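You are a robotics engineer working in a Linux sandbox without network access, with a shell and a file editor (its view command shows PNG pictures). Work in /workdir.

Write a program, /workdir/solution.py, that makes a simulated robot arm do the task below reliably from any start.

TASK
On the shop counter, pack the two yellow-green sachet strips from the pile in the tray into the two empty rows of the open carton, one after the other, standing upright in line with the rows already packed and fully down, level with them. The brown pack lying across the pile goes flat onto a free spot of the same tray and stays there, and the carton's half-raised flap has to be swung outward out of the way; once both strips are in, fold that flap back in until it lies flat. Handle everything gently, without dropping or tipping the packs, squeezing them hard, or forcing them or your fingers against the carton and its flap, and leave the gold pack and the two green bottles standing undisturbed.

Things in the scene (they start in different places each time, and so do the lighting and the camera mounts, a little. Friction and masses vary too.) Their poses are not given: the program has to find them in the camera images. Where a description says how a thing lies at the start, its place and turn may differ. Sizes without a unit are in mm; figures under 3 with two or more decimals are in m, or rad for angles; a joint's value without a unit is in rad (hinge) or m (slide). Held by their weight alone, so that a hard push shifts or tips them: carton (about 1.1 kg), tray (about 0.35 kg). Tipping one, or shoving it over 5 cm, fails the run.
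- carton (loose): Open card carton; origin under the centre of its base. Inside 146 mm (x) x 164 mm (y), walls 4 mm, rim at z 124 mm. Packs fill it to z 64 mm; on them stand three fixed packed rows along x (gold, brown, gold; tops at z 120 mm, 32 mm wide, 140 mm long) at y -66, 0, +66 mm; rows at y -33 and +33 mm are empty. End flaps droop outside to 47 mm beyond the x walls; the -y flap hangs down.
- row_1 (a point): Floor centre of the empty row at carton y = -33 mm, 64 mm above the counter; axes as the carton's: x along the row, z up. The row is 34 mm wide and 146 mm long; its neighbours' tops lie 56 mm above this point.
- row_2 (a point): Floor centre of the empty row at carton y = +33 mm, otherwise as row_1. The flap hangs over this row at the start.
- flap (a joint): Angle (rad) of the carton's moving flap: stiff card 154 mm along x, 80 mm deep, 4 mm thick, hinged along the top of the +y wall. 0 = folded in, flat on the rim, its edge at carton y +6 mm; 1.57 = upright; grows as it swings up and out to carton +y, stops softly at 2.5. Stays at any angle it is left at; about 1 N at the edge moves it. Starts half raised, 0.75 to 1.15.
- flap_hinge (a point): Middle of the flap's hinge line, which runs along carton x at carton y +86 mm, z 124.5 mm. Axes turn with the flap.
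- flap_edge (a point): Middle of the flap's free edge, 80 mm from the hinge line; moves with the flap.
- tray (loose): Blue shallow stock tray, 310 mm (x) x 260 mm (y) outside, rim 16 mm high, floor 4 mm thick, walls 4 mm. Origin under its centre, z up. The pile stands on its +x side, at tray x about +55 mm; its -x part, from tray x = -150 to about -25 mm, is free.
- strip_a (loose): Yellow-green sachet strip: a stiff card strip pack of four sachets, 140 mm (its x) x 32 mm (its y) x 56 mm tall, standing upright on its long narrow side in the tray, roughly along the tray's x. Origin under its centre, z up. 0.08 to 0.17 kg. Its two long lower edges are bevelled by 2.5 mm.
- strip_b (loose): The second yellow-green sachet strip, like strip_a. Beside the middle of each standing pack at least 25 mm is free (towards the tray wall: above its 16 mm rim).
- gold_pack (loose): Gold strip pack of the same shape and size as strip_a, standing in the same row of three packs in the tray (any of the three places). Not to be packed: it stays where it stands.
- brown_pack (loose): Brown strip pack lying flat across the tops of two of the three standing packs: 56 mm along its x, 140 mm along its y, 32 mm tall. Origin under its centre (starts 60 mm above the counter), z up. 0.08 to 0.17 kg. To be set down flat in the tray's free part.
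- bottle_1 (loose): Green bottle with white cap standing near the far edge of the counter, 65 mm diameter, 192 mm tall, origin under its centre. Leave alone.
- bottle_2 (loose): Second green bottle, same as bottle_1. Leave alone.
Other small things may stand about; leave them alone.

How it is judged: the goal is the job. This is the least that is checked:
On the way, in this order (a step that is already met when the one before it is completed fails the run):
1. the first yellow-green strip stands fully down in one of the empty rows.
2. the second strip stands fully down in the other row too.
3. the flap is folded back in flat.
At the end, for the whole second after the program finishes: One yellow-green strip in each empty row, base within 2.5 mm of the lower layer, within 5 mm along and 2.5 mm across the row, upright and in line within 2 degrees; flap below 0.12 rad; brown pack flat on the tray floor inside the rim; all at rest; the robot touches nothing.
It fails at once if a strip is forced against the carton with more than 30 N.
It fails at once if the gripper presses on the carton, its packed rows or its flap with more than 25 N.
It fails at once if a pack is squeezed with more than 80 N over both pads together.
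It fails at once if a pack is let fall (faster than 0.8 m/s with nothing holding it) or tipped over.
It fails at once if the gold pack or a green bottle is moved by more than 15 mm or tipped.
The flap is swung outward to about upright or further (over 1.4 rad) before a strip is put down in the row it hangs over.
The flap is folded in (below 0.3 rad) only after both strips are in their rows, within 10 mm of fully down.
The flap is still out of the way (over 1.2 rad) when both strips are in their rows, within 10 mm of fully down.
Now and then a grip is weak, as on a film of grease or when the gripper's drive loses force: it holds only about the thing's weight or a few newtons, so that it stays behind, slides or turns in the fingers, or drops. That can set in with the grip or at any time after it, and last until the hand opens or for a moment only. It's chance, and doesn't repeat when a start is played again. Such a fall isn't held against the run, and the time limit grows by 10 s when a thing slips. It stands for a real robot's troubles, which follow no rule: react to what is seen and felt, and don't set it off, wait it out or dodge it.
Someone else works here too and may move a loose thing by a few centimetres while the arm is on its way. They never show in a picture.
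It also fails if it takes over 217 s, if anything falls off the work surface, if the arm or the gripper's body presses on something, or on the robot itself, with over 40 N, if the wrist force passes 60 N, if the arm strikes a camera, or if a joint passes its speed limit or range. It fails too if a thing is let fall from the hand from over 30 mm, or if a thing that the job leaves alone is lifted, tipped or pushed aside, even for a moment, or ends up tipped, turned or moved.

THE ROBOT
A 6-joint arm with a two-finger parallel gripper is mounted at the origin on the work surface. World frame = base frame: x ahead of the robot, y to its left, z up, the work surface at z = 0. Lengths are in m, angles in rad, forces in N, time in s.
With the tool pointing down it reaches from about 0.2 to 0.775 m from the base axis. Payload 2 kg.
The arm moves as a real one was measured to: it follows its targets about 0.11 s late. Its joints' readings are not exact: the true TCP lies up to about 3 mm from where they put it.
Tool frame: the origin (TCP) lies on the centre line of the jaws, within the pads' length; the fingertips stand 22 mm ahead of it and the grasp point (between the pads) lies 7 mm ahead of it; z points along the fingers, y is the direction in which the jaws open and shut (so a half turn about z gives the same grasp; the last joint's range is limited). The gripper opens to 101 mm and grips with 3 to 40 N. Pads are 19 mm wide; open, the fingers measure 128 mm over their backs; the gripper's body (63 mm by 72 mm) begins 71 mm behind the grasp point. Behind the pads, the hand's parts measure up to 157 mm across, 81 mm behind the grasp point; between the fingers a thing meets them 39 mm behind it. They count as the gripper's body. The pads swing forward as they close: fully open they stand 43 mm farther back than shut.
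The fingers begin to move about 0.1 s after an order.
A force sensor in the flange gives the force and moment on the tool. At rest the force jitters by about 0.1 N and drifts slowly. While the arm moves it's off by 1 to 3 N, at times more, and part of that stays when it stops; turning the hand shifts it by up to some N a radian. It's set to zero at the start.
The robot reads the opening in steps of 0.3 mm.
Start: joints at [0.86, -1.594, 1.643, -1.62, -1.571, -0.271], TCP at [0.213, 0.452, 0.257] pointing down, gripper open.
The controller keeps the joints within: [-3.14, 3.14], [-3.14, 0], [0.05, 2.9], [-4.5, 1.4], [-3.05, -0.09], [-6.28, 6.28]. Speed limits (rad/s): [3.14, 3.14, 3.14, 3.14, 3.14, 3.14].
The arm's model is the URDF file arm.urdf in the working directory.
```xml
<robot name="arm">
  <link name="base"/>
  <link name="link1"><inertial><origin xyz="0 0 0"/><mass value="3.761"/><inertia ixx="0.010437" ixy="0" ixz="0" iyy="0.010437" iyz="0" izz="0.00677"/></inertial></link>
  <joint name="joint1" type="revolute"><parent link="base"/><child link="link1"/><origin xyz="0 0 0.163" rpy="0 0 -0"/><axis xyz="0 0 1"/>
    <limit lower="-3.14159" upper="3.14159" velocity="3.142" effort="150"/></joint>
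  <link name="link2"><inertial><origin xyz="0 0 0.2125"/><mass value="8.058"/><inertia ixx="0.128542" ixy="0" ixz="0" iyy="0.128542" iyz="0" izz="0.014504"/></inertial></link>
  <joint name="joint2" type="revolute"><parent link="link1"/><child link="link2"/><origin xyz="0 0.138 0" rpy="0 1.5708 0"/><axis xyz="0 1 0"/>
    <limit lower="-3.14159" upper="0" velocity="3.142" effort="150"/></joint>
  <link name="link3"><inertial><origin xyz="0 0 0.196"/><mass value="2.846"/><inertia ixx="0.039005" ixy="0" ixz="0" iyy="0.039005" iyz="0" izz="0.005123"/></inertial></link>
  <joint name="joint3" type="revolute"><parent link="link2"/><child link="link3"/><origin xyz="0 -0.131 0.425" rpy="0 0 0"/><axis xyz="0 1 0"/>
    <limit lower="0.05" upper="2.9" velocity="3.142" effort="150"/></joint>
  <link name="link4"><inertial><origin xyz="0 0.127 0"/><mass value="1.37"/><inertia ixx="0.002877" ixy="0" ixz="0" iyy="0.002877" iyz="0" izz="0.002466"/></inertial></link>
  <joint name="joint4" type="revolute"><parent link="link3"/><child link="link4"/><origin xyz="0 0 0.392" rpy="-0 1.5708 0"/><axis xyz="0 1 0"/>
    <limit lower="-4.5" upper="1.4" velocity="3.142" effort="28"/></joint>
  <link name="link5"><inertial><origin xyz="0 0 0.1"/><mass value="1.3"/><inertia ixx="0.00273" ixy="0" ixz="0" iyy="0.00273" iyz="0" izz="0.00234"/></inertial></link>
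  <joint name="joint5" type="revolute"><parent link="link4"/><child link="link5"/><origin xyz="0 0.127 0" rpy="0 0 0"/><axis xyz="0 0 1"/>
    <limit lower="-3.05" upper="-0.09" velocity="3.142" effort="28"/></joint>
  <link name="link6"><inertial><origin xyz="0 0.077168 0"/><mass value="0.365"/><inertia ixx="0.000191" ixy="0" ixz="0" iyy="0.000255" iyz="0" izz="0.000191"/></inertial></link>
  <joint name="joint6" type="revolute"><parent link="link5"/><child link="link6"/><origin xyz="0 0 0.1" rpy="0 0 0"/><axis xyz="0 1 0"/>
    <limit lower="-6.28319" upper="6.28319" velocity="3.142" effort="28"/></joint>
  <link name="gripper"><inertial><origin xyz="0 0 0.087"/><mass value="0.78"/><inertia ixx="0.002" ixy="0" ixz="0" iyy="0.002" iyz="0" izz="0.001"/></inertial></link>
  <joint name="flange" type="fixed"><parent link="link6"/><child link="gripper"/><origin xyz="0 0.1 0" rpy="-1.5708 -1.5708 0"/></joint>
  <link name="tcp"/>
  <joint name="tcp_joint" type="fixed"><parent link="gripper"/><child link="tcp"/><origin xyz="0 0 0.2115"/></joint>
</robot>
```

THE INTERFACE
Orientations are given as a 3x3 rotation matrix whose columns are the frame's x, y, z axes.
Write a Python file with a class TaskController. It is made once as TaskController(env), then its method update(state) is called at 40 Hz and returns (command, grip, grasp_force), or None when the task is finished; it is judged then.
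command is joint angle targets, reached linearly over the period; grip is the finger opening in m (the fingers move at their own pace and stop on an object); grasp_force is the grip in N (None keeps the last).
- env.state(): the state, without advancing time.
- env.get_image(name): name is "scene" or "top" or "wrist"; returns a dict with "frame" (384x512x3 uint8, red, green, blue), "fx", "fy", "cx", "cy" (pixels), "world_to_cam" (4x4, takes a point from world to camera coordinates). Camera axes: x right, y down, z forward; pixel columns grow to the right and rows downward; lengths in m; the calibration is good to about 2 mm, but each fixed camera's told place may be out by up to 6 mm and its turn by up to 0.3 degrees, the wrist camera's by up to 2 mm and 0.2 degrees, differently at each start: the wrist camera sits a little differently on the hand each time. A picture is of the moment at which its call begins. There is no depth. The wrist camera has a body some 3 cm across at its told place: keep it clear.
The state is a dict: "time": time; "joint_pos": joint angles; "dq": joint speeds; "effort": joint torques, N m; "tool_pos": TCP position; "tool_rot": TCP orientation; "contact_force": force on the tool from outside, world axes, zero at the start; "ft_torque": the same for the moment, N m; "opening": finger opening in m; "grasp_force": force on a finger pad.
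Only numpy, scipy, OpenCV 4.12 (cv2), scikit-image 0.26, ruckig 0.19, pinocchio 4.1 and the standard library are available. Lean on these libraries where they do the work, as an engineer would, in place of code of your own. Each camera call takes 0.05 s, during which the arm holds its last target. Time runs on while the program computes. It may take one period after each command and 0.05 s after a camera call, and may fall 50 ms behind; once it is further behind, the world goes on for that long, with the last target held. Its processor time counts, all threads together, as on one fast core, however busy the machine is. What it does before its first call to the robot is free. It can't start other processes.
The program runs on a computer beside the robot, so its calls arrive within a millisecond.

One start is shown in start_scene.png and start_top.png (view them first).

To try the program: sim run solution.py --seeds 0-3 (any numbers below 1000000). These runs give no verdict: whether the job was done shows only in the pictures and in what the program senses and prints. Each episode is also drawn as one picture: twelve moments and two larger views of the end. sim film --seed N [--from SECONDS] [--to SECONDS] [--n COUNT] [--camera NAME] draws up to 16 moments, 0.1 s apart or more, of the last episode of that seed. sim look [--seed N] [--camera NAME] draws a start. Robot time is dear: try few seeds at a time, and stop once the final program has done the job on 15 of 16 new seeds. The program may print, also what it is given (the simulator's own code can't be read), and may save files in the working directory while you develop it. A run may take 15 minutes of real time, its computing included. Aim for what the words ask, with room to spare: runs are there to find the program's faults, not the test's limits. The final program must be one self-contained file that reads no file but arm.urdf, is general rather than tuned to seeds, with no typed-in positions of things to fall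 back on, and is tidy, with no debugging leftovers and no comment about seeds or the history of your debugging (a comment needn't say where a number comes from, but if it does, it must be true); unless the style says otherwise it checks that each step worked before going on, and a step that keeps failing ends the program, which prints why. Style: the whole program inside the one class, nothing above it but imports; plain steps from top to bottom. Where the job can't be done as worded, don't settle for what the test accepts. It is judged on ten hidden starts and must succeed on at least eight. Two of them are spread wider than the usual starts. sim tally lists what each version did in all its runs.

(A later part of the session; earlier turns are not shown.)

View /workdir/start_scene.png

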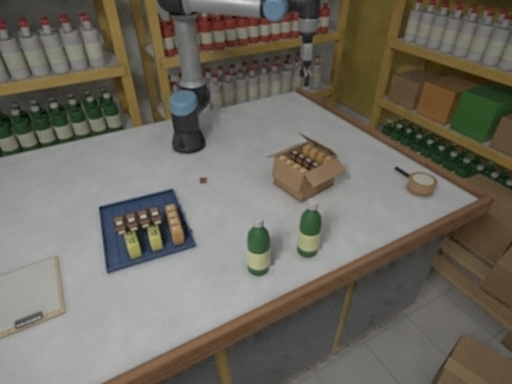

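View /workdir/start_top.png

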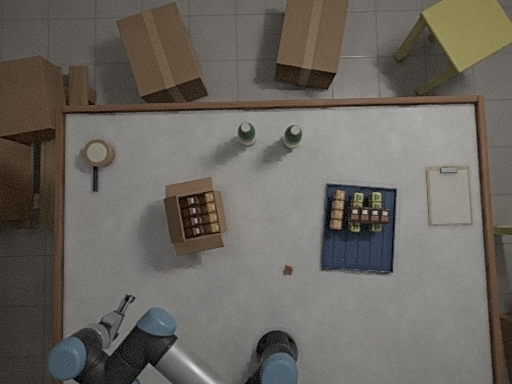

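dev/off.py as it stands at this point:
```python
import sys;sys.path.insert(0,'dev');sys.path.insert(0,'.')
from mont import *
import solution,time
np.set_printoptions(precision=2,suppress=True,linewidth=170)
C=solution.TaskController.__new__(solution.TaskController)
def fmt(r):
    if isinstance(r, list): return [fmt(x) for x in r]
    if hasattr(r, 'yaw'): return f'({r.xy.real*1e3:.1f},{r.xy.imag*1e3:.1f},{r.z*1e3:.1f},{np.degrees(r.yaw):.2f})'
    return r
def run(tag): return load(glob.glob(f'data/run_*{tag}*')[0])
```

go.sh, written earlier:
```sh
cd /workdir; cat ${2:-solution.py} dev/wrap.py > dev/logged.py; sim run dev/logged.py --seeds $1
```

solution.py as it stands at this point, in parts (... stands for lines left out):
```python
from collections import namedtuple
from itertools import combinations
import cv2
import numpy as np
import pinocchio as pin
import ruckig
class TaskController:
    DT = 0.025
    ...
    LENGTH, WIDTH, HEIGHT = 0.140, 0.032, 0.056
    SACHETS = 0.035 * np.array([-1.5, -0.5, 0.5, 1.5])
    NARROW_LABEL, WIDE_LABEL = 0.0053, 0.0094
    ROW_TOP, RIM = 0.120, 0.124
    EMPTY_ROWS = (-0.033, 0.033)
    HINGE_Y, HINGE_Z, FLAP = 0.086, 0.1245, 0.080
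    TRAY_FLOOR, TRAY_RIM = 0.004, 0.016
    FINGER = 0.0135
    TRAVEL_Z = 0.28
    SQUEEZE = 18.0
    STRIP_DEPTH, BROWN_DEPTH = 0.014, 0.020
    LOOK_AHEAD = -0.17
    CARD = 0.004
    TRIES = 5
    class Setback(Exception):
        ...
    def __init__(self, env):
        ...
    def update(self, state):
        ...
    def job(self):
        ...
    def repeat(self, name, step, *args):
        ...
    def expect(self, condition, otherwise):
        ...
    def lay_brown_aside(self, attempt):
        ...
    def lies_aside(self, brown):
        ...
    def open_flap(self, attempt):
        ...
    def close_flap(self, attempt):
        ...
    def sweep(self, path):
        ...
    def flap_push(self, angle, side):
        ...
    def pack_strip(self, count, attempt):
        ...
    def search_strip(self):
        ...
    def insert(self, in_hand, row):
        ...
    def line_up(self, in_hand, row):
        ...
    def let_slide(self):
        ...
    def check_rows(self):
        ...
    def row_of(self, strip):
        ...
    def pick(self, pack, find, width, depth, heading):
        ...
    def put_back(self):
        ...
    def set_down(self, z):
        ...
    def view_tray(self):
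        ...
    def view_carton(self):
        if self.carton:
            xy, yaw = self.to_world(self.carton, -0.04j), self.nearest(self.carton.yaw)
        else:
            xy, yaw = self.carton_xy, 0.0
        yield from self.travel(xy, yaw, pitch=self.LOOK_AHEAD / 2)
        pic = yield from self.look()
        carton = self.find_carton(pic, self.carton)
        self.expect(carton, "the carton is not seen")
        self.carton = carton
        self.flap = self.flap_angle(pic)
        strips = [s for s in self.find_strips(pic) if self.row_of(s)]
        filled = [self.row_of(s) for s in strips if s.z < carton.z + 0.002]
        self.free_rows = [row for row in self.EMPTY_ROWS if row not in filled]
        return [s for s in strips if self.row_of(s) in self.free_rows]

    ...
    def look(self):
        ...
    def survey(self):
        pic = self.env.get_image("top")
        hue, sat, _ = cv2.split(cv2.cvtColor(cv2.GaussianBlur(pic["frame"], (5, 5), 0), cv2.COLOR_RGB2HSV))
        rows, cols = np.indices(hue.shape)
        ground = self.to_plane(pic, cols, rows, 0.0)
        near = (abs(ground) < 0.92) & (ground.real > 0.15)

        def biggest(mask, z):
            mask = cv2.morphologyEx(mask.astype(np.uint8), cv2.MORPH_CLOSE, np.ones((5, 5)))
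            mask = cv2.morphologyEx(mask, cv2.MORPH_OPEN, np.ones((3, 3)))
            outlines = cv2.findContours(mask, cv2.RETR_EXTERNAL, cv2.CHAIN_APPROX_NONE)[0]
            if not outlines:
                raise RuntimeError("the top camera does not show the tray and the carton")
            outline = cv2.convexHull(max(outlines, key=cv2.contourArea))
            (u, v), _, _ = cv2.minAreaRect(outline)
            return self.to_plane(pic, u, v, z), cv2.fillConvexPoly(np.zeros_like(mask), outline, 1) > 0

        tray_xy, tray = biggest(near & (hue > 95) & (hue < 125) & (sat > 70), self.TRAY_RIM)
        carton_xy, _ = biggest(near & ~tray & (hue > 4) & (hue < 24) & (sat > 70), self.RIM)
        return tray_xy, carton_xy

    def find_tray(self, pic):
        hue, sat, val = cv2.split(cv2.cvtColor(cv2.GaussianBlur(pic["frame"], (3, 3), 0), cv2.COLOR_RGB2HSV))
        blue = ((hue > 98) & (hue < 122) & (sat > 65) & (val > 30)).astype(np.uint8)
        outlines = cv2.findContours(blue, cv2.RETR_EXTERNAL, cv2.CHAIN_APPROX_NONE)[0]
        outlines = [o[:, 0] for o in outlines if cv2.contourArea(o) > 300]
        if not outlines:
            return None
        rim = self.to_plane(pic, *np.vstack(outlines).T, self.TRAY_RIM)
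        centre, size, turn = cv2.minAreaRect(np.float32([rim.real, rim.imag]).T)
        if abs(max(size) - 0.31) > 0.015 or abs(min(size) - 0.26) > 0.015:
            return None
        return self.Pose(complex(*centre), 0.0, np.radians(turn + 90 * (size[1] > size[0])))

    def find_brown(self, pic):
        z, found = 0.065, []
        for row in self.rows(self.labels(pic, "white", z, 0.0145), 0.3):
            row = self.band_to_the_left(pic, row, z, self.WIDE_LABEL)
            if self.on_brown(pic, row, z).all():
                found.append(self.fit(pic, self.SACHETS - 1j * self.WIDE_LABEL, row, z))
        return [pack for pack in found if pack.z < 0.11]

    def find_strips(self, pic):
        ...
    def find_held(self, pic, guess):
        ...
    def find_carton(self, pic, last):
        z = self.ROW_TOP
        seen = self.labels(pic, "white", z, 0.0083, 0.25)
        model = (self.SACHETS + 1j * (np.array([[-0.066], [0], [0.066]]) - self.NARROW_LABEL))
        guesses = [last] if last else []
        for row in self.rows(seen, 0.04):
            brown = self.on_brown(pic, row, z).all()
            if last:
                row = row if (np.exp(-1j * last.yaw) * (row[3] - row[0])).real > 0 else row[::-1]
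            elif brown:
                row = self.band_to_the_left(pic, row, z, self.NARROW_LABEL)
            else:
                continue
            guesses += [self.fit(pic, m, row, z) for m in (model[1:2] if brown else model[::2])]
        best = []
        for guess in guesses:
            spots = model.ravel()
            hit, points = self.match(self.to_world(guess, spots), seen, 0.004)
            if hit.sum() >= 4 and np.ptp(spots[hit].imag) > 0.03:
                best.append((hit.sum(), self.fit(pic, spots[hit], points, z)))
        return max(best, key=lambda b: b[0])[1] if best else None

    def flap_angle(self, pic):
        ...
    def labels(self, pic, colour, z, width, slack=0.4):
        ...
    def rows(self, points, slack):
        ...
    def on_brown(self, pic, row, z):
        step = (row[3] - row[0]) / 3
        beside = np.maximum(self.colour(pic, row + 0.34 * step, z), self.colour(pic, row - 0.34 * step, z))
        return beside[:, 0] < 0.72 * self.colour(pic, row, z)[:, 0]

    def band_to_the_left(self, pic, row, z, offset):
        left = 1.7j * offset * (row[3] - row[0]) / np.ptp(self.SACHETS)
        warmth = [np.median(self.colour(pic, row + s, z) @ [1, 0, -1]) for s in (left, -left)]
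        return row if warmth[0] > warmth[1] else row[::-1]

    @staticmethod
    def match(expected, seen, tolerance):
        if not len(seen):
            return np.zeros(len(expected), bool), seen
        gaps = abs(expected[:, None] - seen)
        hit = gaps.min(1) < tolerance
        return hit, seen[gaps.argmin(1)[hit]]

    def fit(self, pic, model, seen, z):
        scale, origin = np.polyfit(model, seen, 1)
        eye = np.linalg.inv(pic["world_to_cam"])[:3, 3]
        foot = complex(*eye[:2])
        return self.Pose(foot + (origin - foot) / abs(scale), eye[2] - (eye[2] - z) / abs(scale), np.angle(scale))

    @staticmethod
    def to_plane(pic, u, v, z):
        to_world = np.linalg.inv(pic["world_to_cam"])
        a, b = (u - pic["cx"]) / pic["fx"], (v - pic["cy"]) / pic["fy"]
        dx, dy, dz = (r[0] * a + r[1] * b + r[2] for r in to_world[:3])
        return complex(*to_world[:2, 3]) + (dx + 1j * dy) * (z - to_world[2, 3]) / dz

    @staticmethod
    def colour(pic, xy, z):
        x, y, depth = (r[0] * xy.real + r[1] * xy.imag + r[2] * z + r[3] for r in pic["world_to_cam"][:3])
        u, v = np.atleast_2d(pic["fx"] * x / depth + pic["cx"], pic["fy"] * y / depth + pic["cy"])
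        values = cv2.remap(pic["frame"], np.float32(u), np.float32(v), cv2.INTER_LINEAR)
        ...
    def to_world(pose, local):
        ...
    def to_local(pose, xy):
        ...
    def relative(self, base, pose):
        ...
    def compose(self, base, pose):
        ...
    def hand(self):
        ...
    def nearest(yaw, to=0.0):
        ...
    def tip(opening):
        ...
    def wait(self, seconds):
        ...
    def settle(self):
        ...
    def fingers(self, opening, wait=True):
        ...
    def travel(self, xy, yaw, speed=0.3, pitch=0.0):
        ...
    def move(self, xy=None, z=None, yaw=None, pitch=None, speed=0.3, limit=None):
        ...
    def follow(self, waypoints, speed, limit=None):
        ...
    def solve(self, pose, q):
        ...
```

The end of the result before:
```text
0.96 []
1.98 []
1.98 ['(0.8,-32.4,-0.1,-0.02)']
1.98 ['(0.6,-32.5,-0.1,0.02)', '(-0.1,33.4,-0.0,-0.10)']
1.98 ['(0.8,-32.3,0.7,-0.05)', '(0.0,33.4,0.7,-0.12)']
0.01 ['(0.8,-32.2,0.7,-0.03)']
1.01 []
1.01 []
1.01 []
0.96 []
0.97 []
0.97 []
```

```bash
cd /workdir; sh dev/go.sh 1-6 | grep -v drawn
```

```text
seed 1: ran (6.72 s, 0.2 s of it while the program computed)
  peaks (forces smoothed over 0.04 s; joint_speed as a share of its limit): {'wrist_N': 0.83, 'joint_speed': 0.19}
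  printed:
    3.3 s, laying the brown pack aside: the tray is not seen
    4.0 s, laying the brown pack aside: the tray is not seen
    4.4 s, laying the brown pack aside: the tray is not seen
    4.9 s, laying the brown pack aside: the tray is not seen
    5.4 s, laying the brown pack aside: the tray is not seen
    Stopped at 5.4 s: laying the brown pack aside failed 5 times
    log 22968.212
seed 2: ran (25.64 s, 0.29 s of it while the program computed)
  peaks (forces smoothed over 0.04 s; joint_speed as a share of its limit): {'wrist_N': 4.57, 'joint_speed': 0.52}
  printed:
    22.5 s, opening the flap: the carton is not seen
    22.9 s, opening the flap: the carton is not seen
    23.4 s, opening the flap: the carton is not seen
    23.8 s, opening the flap: the carton is not seen
    24.3 s, opening the flap: the carton is not seen
    Stopped at 24.3 s: opening the flap failed 5 times
    log 22999.177
seed 3: ran (25.29 s, 0.34 s of it while the program computed)
  peaks (forces smoothed over 0.04 s; joint_speed as a share of its limit): {'wrist_N': 3.07, 'joint_speed': 0.53}; upsets: ['carton was moved 25 mm at 21.1 s']
  printed:
    22.1 s, opening the flap: the carton is not seen
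    22.6 s, opening the flap: the carton is not seen
    23.0 s, opening the flap: the carton is not seen
    23.5 s, opening the flap: the carton is not seen
    23.9 s, opening the flap: the carton is not seen
    Stopped at 23.9 s: opening the flap failed 5 times
    log 22997.849
seed 4: ran (26.22 s, 0.37 s of it while the program computed)
  peaks (forces smoothed over 0.04 s; joint_speed as a share of its limit): {'wrist_N': 3.5, 'joint_speed': 0.52}
  printed:
    23.1 s, opening the flap: the carton is not seen
    23.5 s, opening the flap: the carton is not seen
    24.0 s, opening the flap: the carton is not seen
    24.4 s, opening the flap: the carton is not seen
    24.9 s, opening the flap: the carton is not seen
    Stopped at 24.9 s: opening the flap failed 5 times
    log 22999.152
seed 5: ran (26.47 s, 0.19 s of it while the program computed)
  peaks (forces smoothed over 0.04 s; joint_speed as a share of its limit): {'wrist_N': 3.06, 'joint_speed': 0.54}
  printed:
    20.1 s, laying the brown pack aside: the brown pack is not seen
    23.3 s, opening the flap: the carton is not seen
    23.8 s, opening the flap: the carton is not seen
    24.2 s, opening the flap: the carton is not seen
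    24.7 s, opening the flap: the carton is not seen
    25.1 s, opening the flap: the carton is not seen
    Stopped at 25.1 s: opening the flap failed 5 times
    log 23020.454
seed 6: ran (1.35 s)
  peaks (forces smoothed over 0.04 s; joint_speed as a share of its limit): {'wrist_N': 0.02, 'joint_speed': 0.0}
  printed:
    Stopped at 0.0 s: the top camera does not show the tray and the carton
    log 23002.692
6 run
```

```bash
cd /workdir; python - <<'E'
import sys;sys.path.insert(0,'dev')
from off import *
ims=[run('22968.212')['pics'][1]]+[run(t)['pics'][-1] for t in ('22999.177','22997.849','22999.152','23020.454','23002.692')]+[run('23020.454')['pics'][3],run('22968.212')['pics'][0],run('23020.454')['pics'][0]]
mont([p['frame'] for p in ims],'pics/m.png')
f=ims[5]['frame'];print(cv2.cvtColor(cv2.GaussianBlur(f,(5,5),0),cv2.COLOR_RGB2HSV)[215,150:350:8].T)
E
```

View /workdir/pics/m.png

```text
[[ 15  15  15  15  15  11  16  16  14  12  15  15  15   0 111 111 108 110 110  99 109 110 115  10  15]
 [  7  10  74  92  77  60  93 105  70  10   8   8   8   2  56  56  60  60  58  28  45  57  15   5   7]
 [145 149  83 100 106  68 115 107  77 130 135 134 129 119  73  73  72  76  79  64  79  90 100 152 154]]
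```

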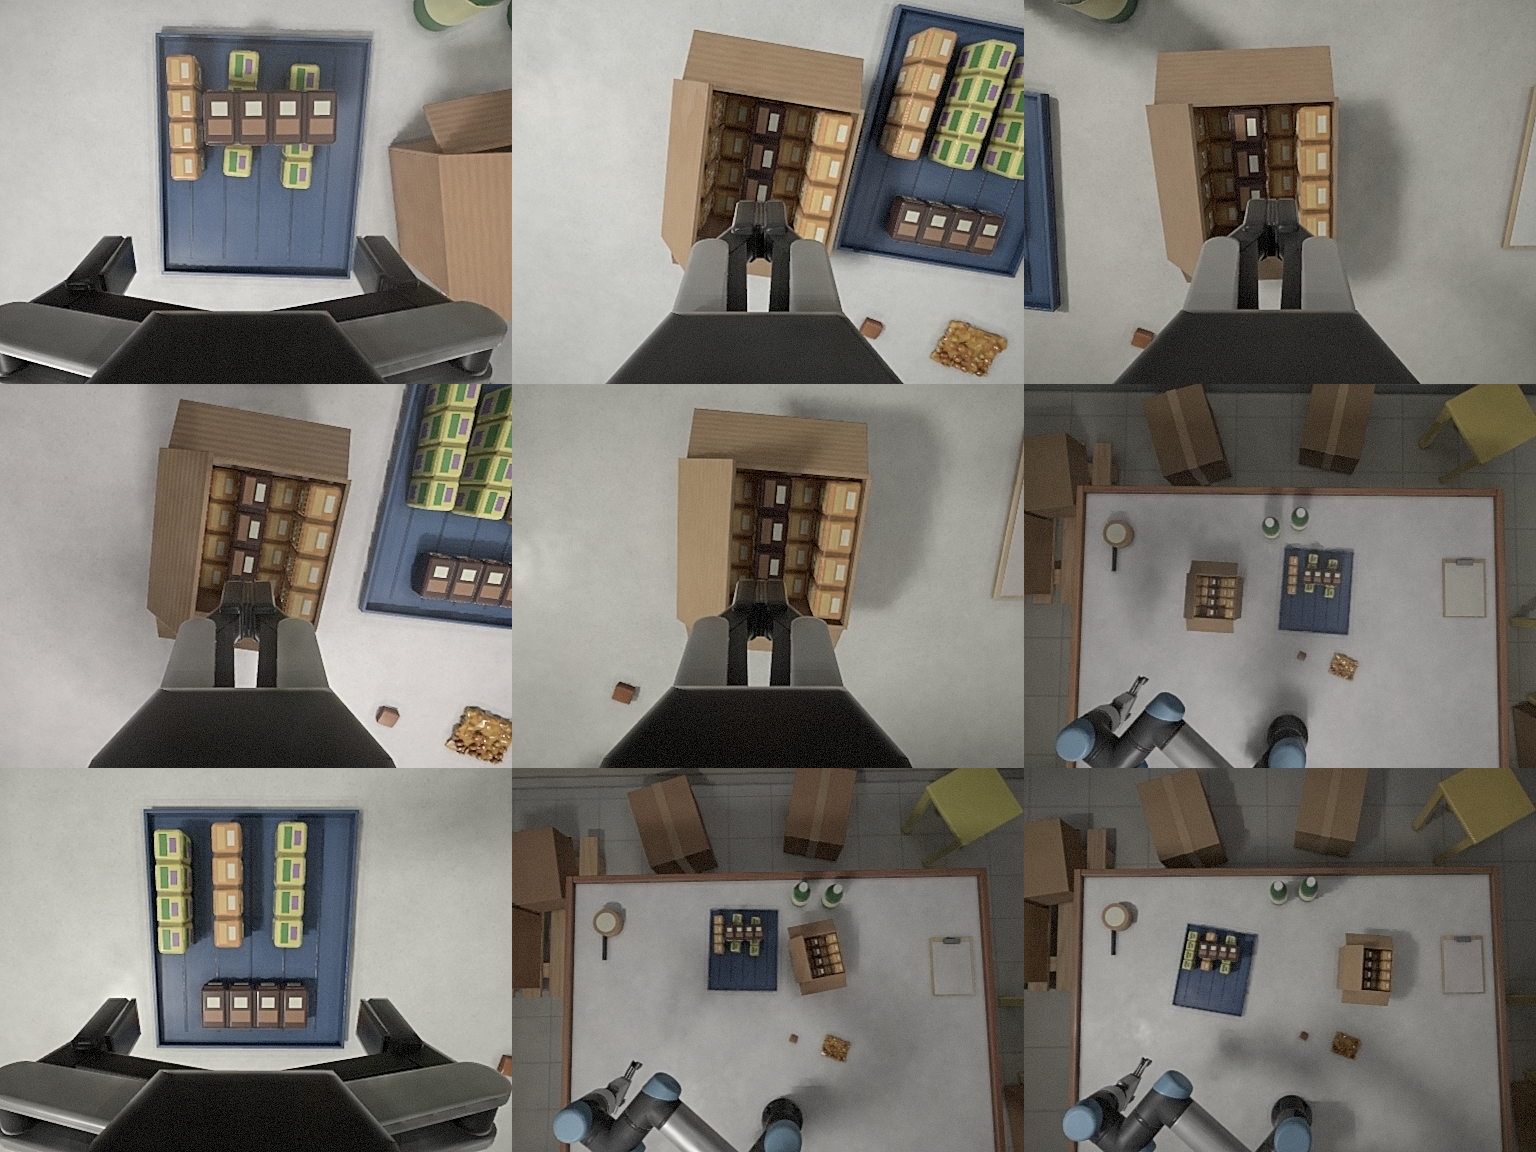

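```bash
cd /workdir; python - <<'E'
import sys;sys.path.insert(0,'dev')
from off import *
p=run('22968.212')['pics'][1]
hue, sat, val = cv2.split(cv2.cvtColor(cv2.GaussianBlur(p["frame"], (3, 3), 0), cv2.COLOR_RGB2HSV))
blue = ((hue > 98) & (hue < 122) & (sat > 65) & (val > 30)).astype(np.uint8)
o=[o[:,0] for o in cv2.findContours(blue, cv2.RETR_EXTERNAL, cv2.CHAIN_APPROX_NONE)[0] if cv2.contourArea(o)>300]
for k in o:
  r=C.to_plane(p,*k.T,.016); print(cv2.minAreaRect(np.float32([r.real,r.imag]).T))
q=run('23020.454')['pics'][3]
l=C.labels(q,'white',.065,.0145); print(l*1e3)
for row in C.rows(l,.3): print(row*1e3,C.on_brown(q,row,.065))
f=q['frame'].copy()
for u,v in proj(q,np.c_[l.real,l.imag,l.real*0+.065]): cv2.circle(f,(round(u),round(v)),1,(255,0,0),-1)
mont([cv2.resize(np.dstack([blue*255]*3),None,fx=1.5,fy=1.5),cv2.resize(f[180:276,190:318],None,fx=6,fy=6,interpolation=cv2.INTER_CUBIC)],'pics/m.png',2)
E
for i in $(seq 100 139); do sim look --seed $i --camera top >/dev/null; done; ls pics | wc -l
```

View /workdir/pics/m.png

```text
((0.5829688906669617, 0.19934335350990295), (0.0954415500164032, 0.04333442822098732), 0.7109515070915222)
((0.5613356232643127, 0.1346871554851532), (0.2541646957397461, 0.17227685451507568), 87.67347717285156)
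[461.42+239.11j 478.62+335.36j 467.21+271.14j 472.92+302.96j 555.79+297.98j 623.97+286.26j 590.11+291.98j 658.08+280.44j 353.26+633.39j]
[461.42+239.11j 467.21+271.14j 472.92+302.96j 478.62+335.36j] [ True False  True  True]
[555.79+297.98j 590.11+291.98j 623.97+286.26j 658.08+280.44j] [False False False False]
69
```

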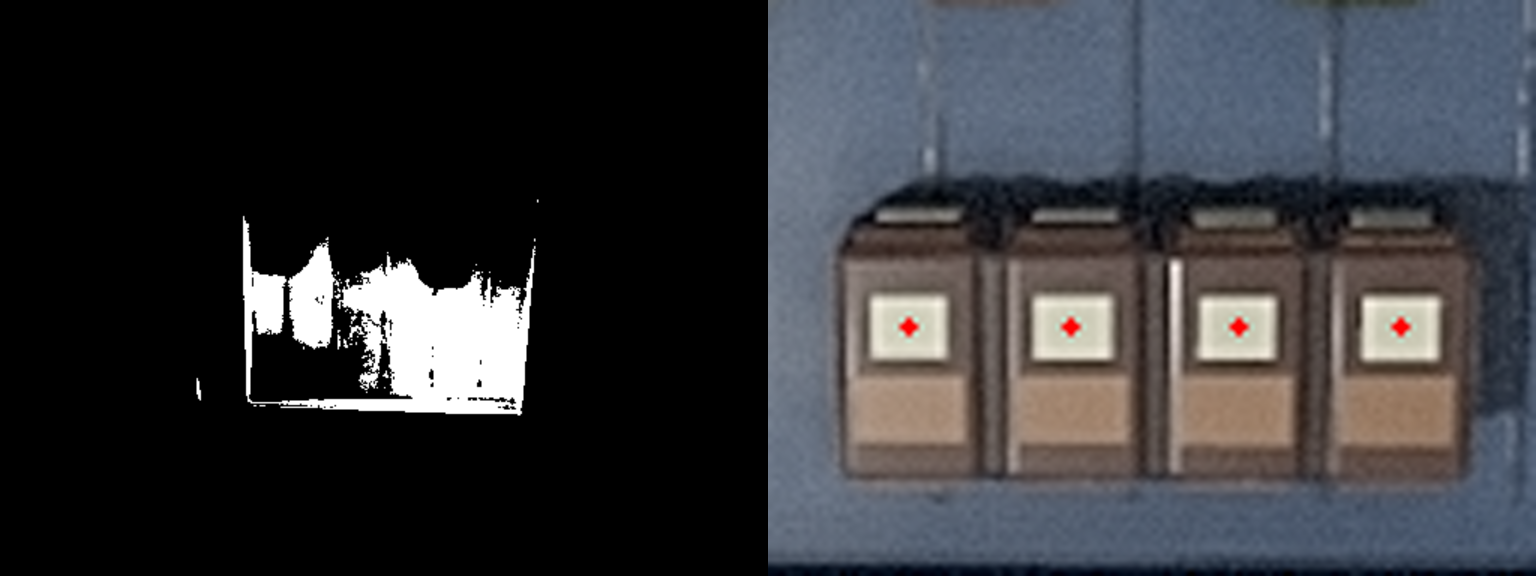

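```bash
cd /workdir; python - <<'E'
s=open('solution.py').read()
s=s.replace('''        hue, sat, _ = cv2.split(cv2.cvtColor(cv2.GaussianBlur(pic["frame"], (5, 5), 0), cv2.COLOR_RGB2HSV))
        rows, cols = np.indices(hue.shape)
''','''        tint = self.blueness(pic)
        rows, cols = np.indices(tint.shape)
''')
s=s.replace("near & (hue > 95) & (hue < 125) & (sat > 70)","near & (tint > 0.1)").replace("near & ~tray & (hue > 4) & (hue < 24) & (sat > 70)","near & ~tray & (tint < -0.15) & reddish")
s=s.replace("        near = (abs(ground)",'''        reddish = cv2.blur(pic["frame"], (5, 5)) @ [1, -1.06, 0] > 0
        near = (abs(ground)''')
s=s.replace('''        hue, sat, val = cv2.split(cv2.cvtColor(cv2.GaussianBlur(pic["frame"], (3, 3), 0), cv2.COLOR_RGB2HSV))
        blue = ((hue > 98) & (hue < 122) & (sat > 65) & (val > 30)).astype(np.uint8)
''','''        blue = cv2.morphologyEx(np.uint8(self.blueness(pic) > 0.11), cv2.MORPH_OPEN, np.ones((3, 3)))
''').replace("cv2.contourArea(o) > 300]","cv2.contourArea(o) > 1500]")
s=s.replace('''    def find_brown''','''    @staticmethod
    def blueness(pic):
        red, green, blue = cv2.split(cv2.GaussianBlur(np.float32(pic["frame"]), (0, 0), 1.0))
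        tint = np.log((blue + 15) / (red + 15))
        return tint - np.median(tint[green > np.percentile(green, 70)])

    def find_brown''')
s=s.replace("self.on_brown(pic, row, z).all()","self.on_brown(pic, row, z)")
s=s.replace('''        beside = np.maximum(self.colour(pic, row + 0.34 * step, z), self.colour(pic, row - 0.34 * step, z))
        return beside[:, 0] < 0.72 * self.colour(pic, row, z)[:, 0]''','''        beside = self.colour(pic, np.r_[row + 0.34 * step, row - 0.34 * step], z)
        return np.median(beside[:, 0]) < 0.72 * np.median(self.colour(pic, row, z)[:, 0])''')
s=s.replace("yield from self.travel(xy, yaw, pitch=self.LOOK_AHEAD / 2)","yield from self.travel(xy - 0.035 * np.exp(1j * yaw), yaw)")
open('solution.py','w').write(s)
E
python - <<'E'
import sys;sys.path.insert(0,'dev')
from off import *
top=run('22968.212')['pics'][0]; ims=[]
fs=sorted(glob.glob('pics/look_*'),key=lambda f:int(f.split('_')[1][:-4]))[15:]
for f in fs:
    p={**top,'frame':cv2.imread(f)[...,::-1].copy()}
    class E: get_image=lambda n:p
    C.env=E; t,c=C.survey(); im=p['frame'].copy()
    m=C.blueness(p); 
    for xy,z in ((t,.016),(c,.124)):
        u,v=proj(p,[xy.real,xy.imag,z]); cv2.circle(im,(round(u),round(v)),3,(255,0,0),-1)
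    ims.append(im[90:300,110:430])
mont(ims,'pics/m.png',6)
ims=[]
for f in sorted(glob.glob('data/run*')):
    for p in load(f)['pics']:
        if 'view_tray' in p['where']: print(f[-13:],fmt(C.find_tray(p)),fmt(C.find_brown(p))); m=C.blueness(p); ims.append(np.uint8(np.clip(np.dstack([m*300+60,m*300+60,(m>.11)*255]),0,255)))
mont(ims,'pics/m1.png',5,.6)
E
```

View /workdir/pics/m.png

View /workdir/pics/m1.png

```text
22559.653.pkl None ['(588.3,-160.6,92.6,94.70)']
22559.653.pkl (525.6,-156.0,0.0,5.81) ['(431.8,-167.5,37.8,96.02)']
22803.155.pkl None ['(588.2,-160.6,92.4,94.60)']
22803.155.pkl (525.6,-156.1,0.0,5.76) ['(431.8,-167.3,37.2,95.79)']
22968.212.pkl (626.6,126.9,0.0,178.35) ['(684.0,123.9,94.1,90.18)']
22968.212.pkl (626.6,127.6,0.0,178.34) ['(683.8,123.9,94.0,90.35)']
22968.212.pkl (626.6,127.0,0.0,178.35) ['(684.0,123.9,94.3,90.17)']
22968.212.pkl (626.6,127.0,0.0,178.32) ['(683.9,123.9,94.0,90.20)']
22968.212.pkl (626.6,127.0,0.0,178.34) ['(684.0,123.9,93.7,90.31)']
22997.849.pkl (517.7,175.5,0.0,172.59) ['(568.8,156.1,94.2,83.35)']
22997.849.pkl (517.6,175.2,0.0,172.57) ['(424.9,184.9,37.2,82.56)']
22999.152.pkl (606.4,-140.1,0.0,173.06) ['(665.1,-162.4,91.1,82.98)']
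22999.152.pkl (606.3,-141.1,0.0,173.09) ['(515.0,-132.3,35.9,83.33)']
22999.177.pkl None ['(621.8,-163.5,92.4,84.00)']
22999.177.pkl (556.3,-143.2,0.0,170.08) ['(464.2,-128.0,38.1,79.88)']
23020.454.pkl None ['(605.4,253.2,92.6,83.40)']
23020.454.pkl (542.0,278.4,0.0,170.06) ['(451.4,290.2,36.7,79.87)']
23020.454.pkl (542.0,278.3,0.0,170.11) ['(451.3,290.1,36.6,79.80)']
```

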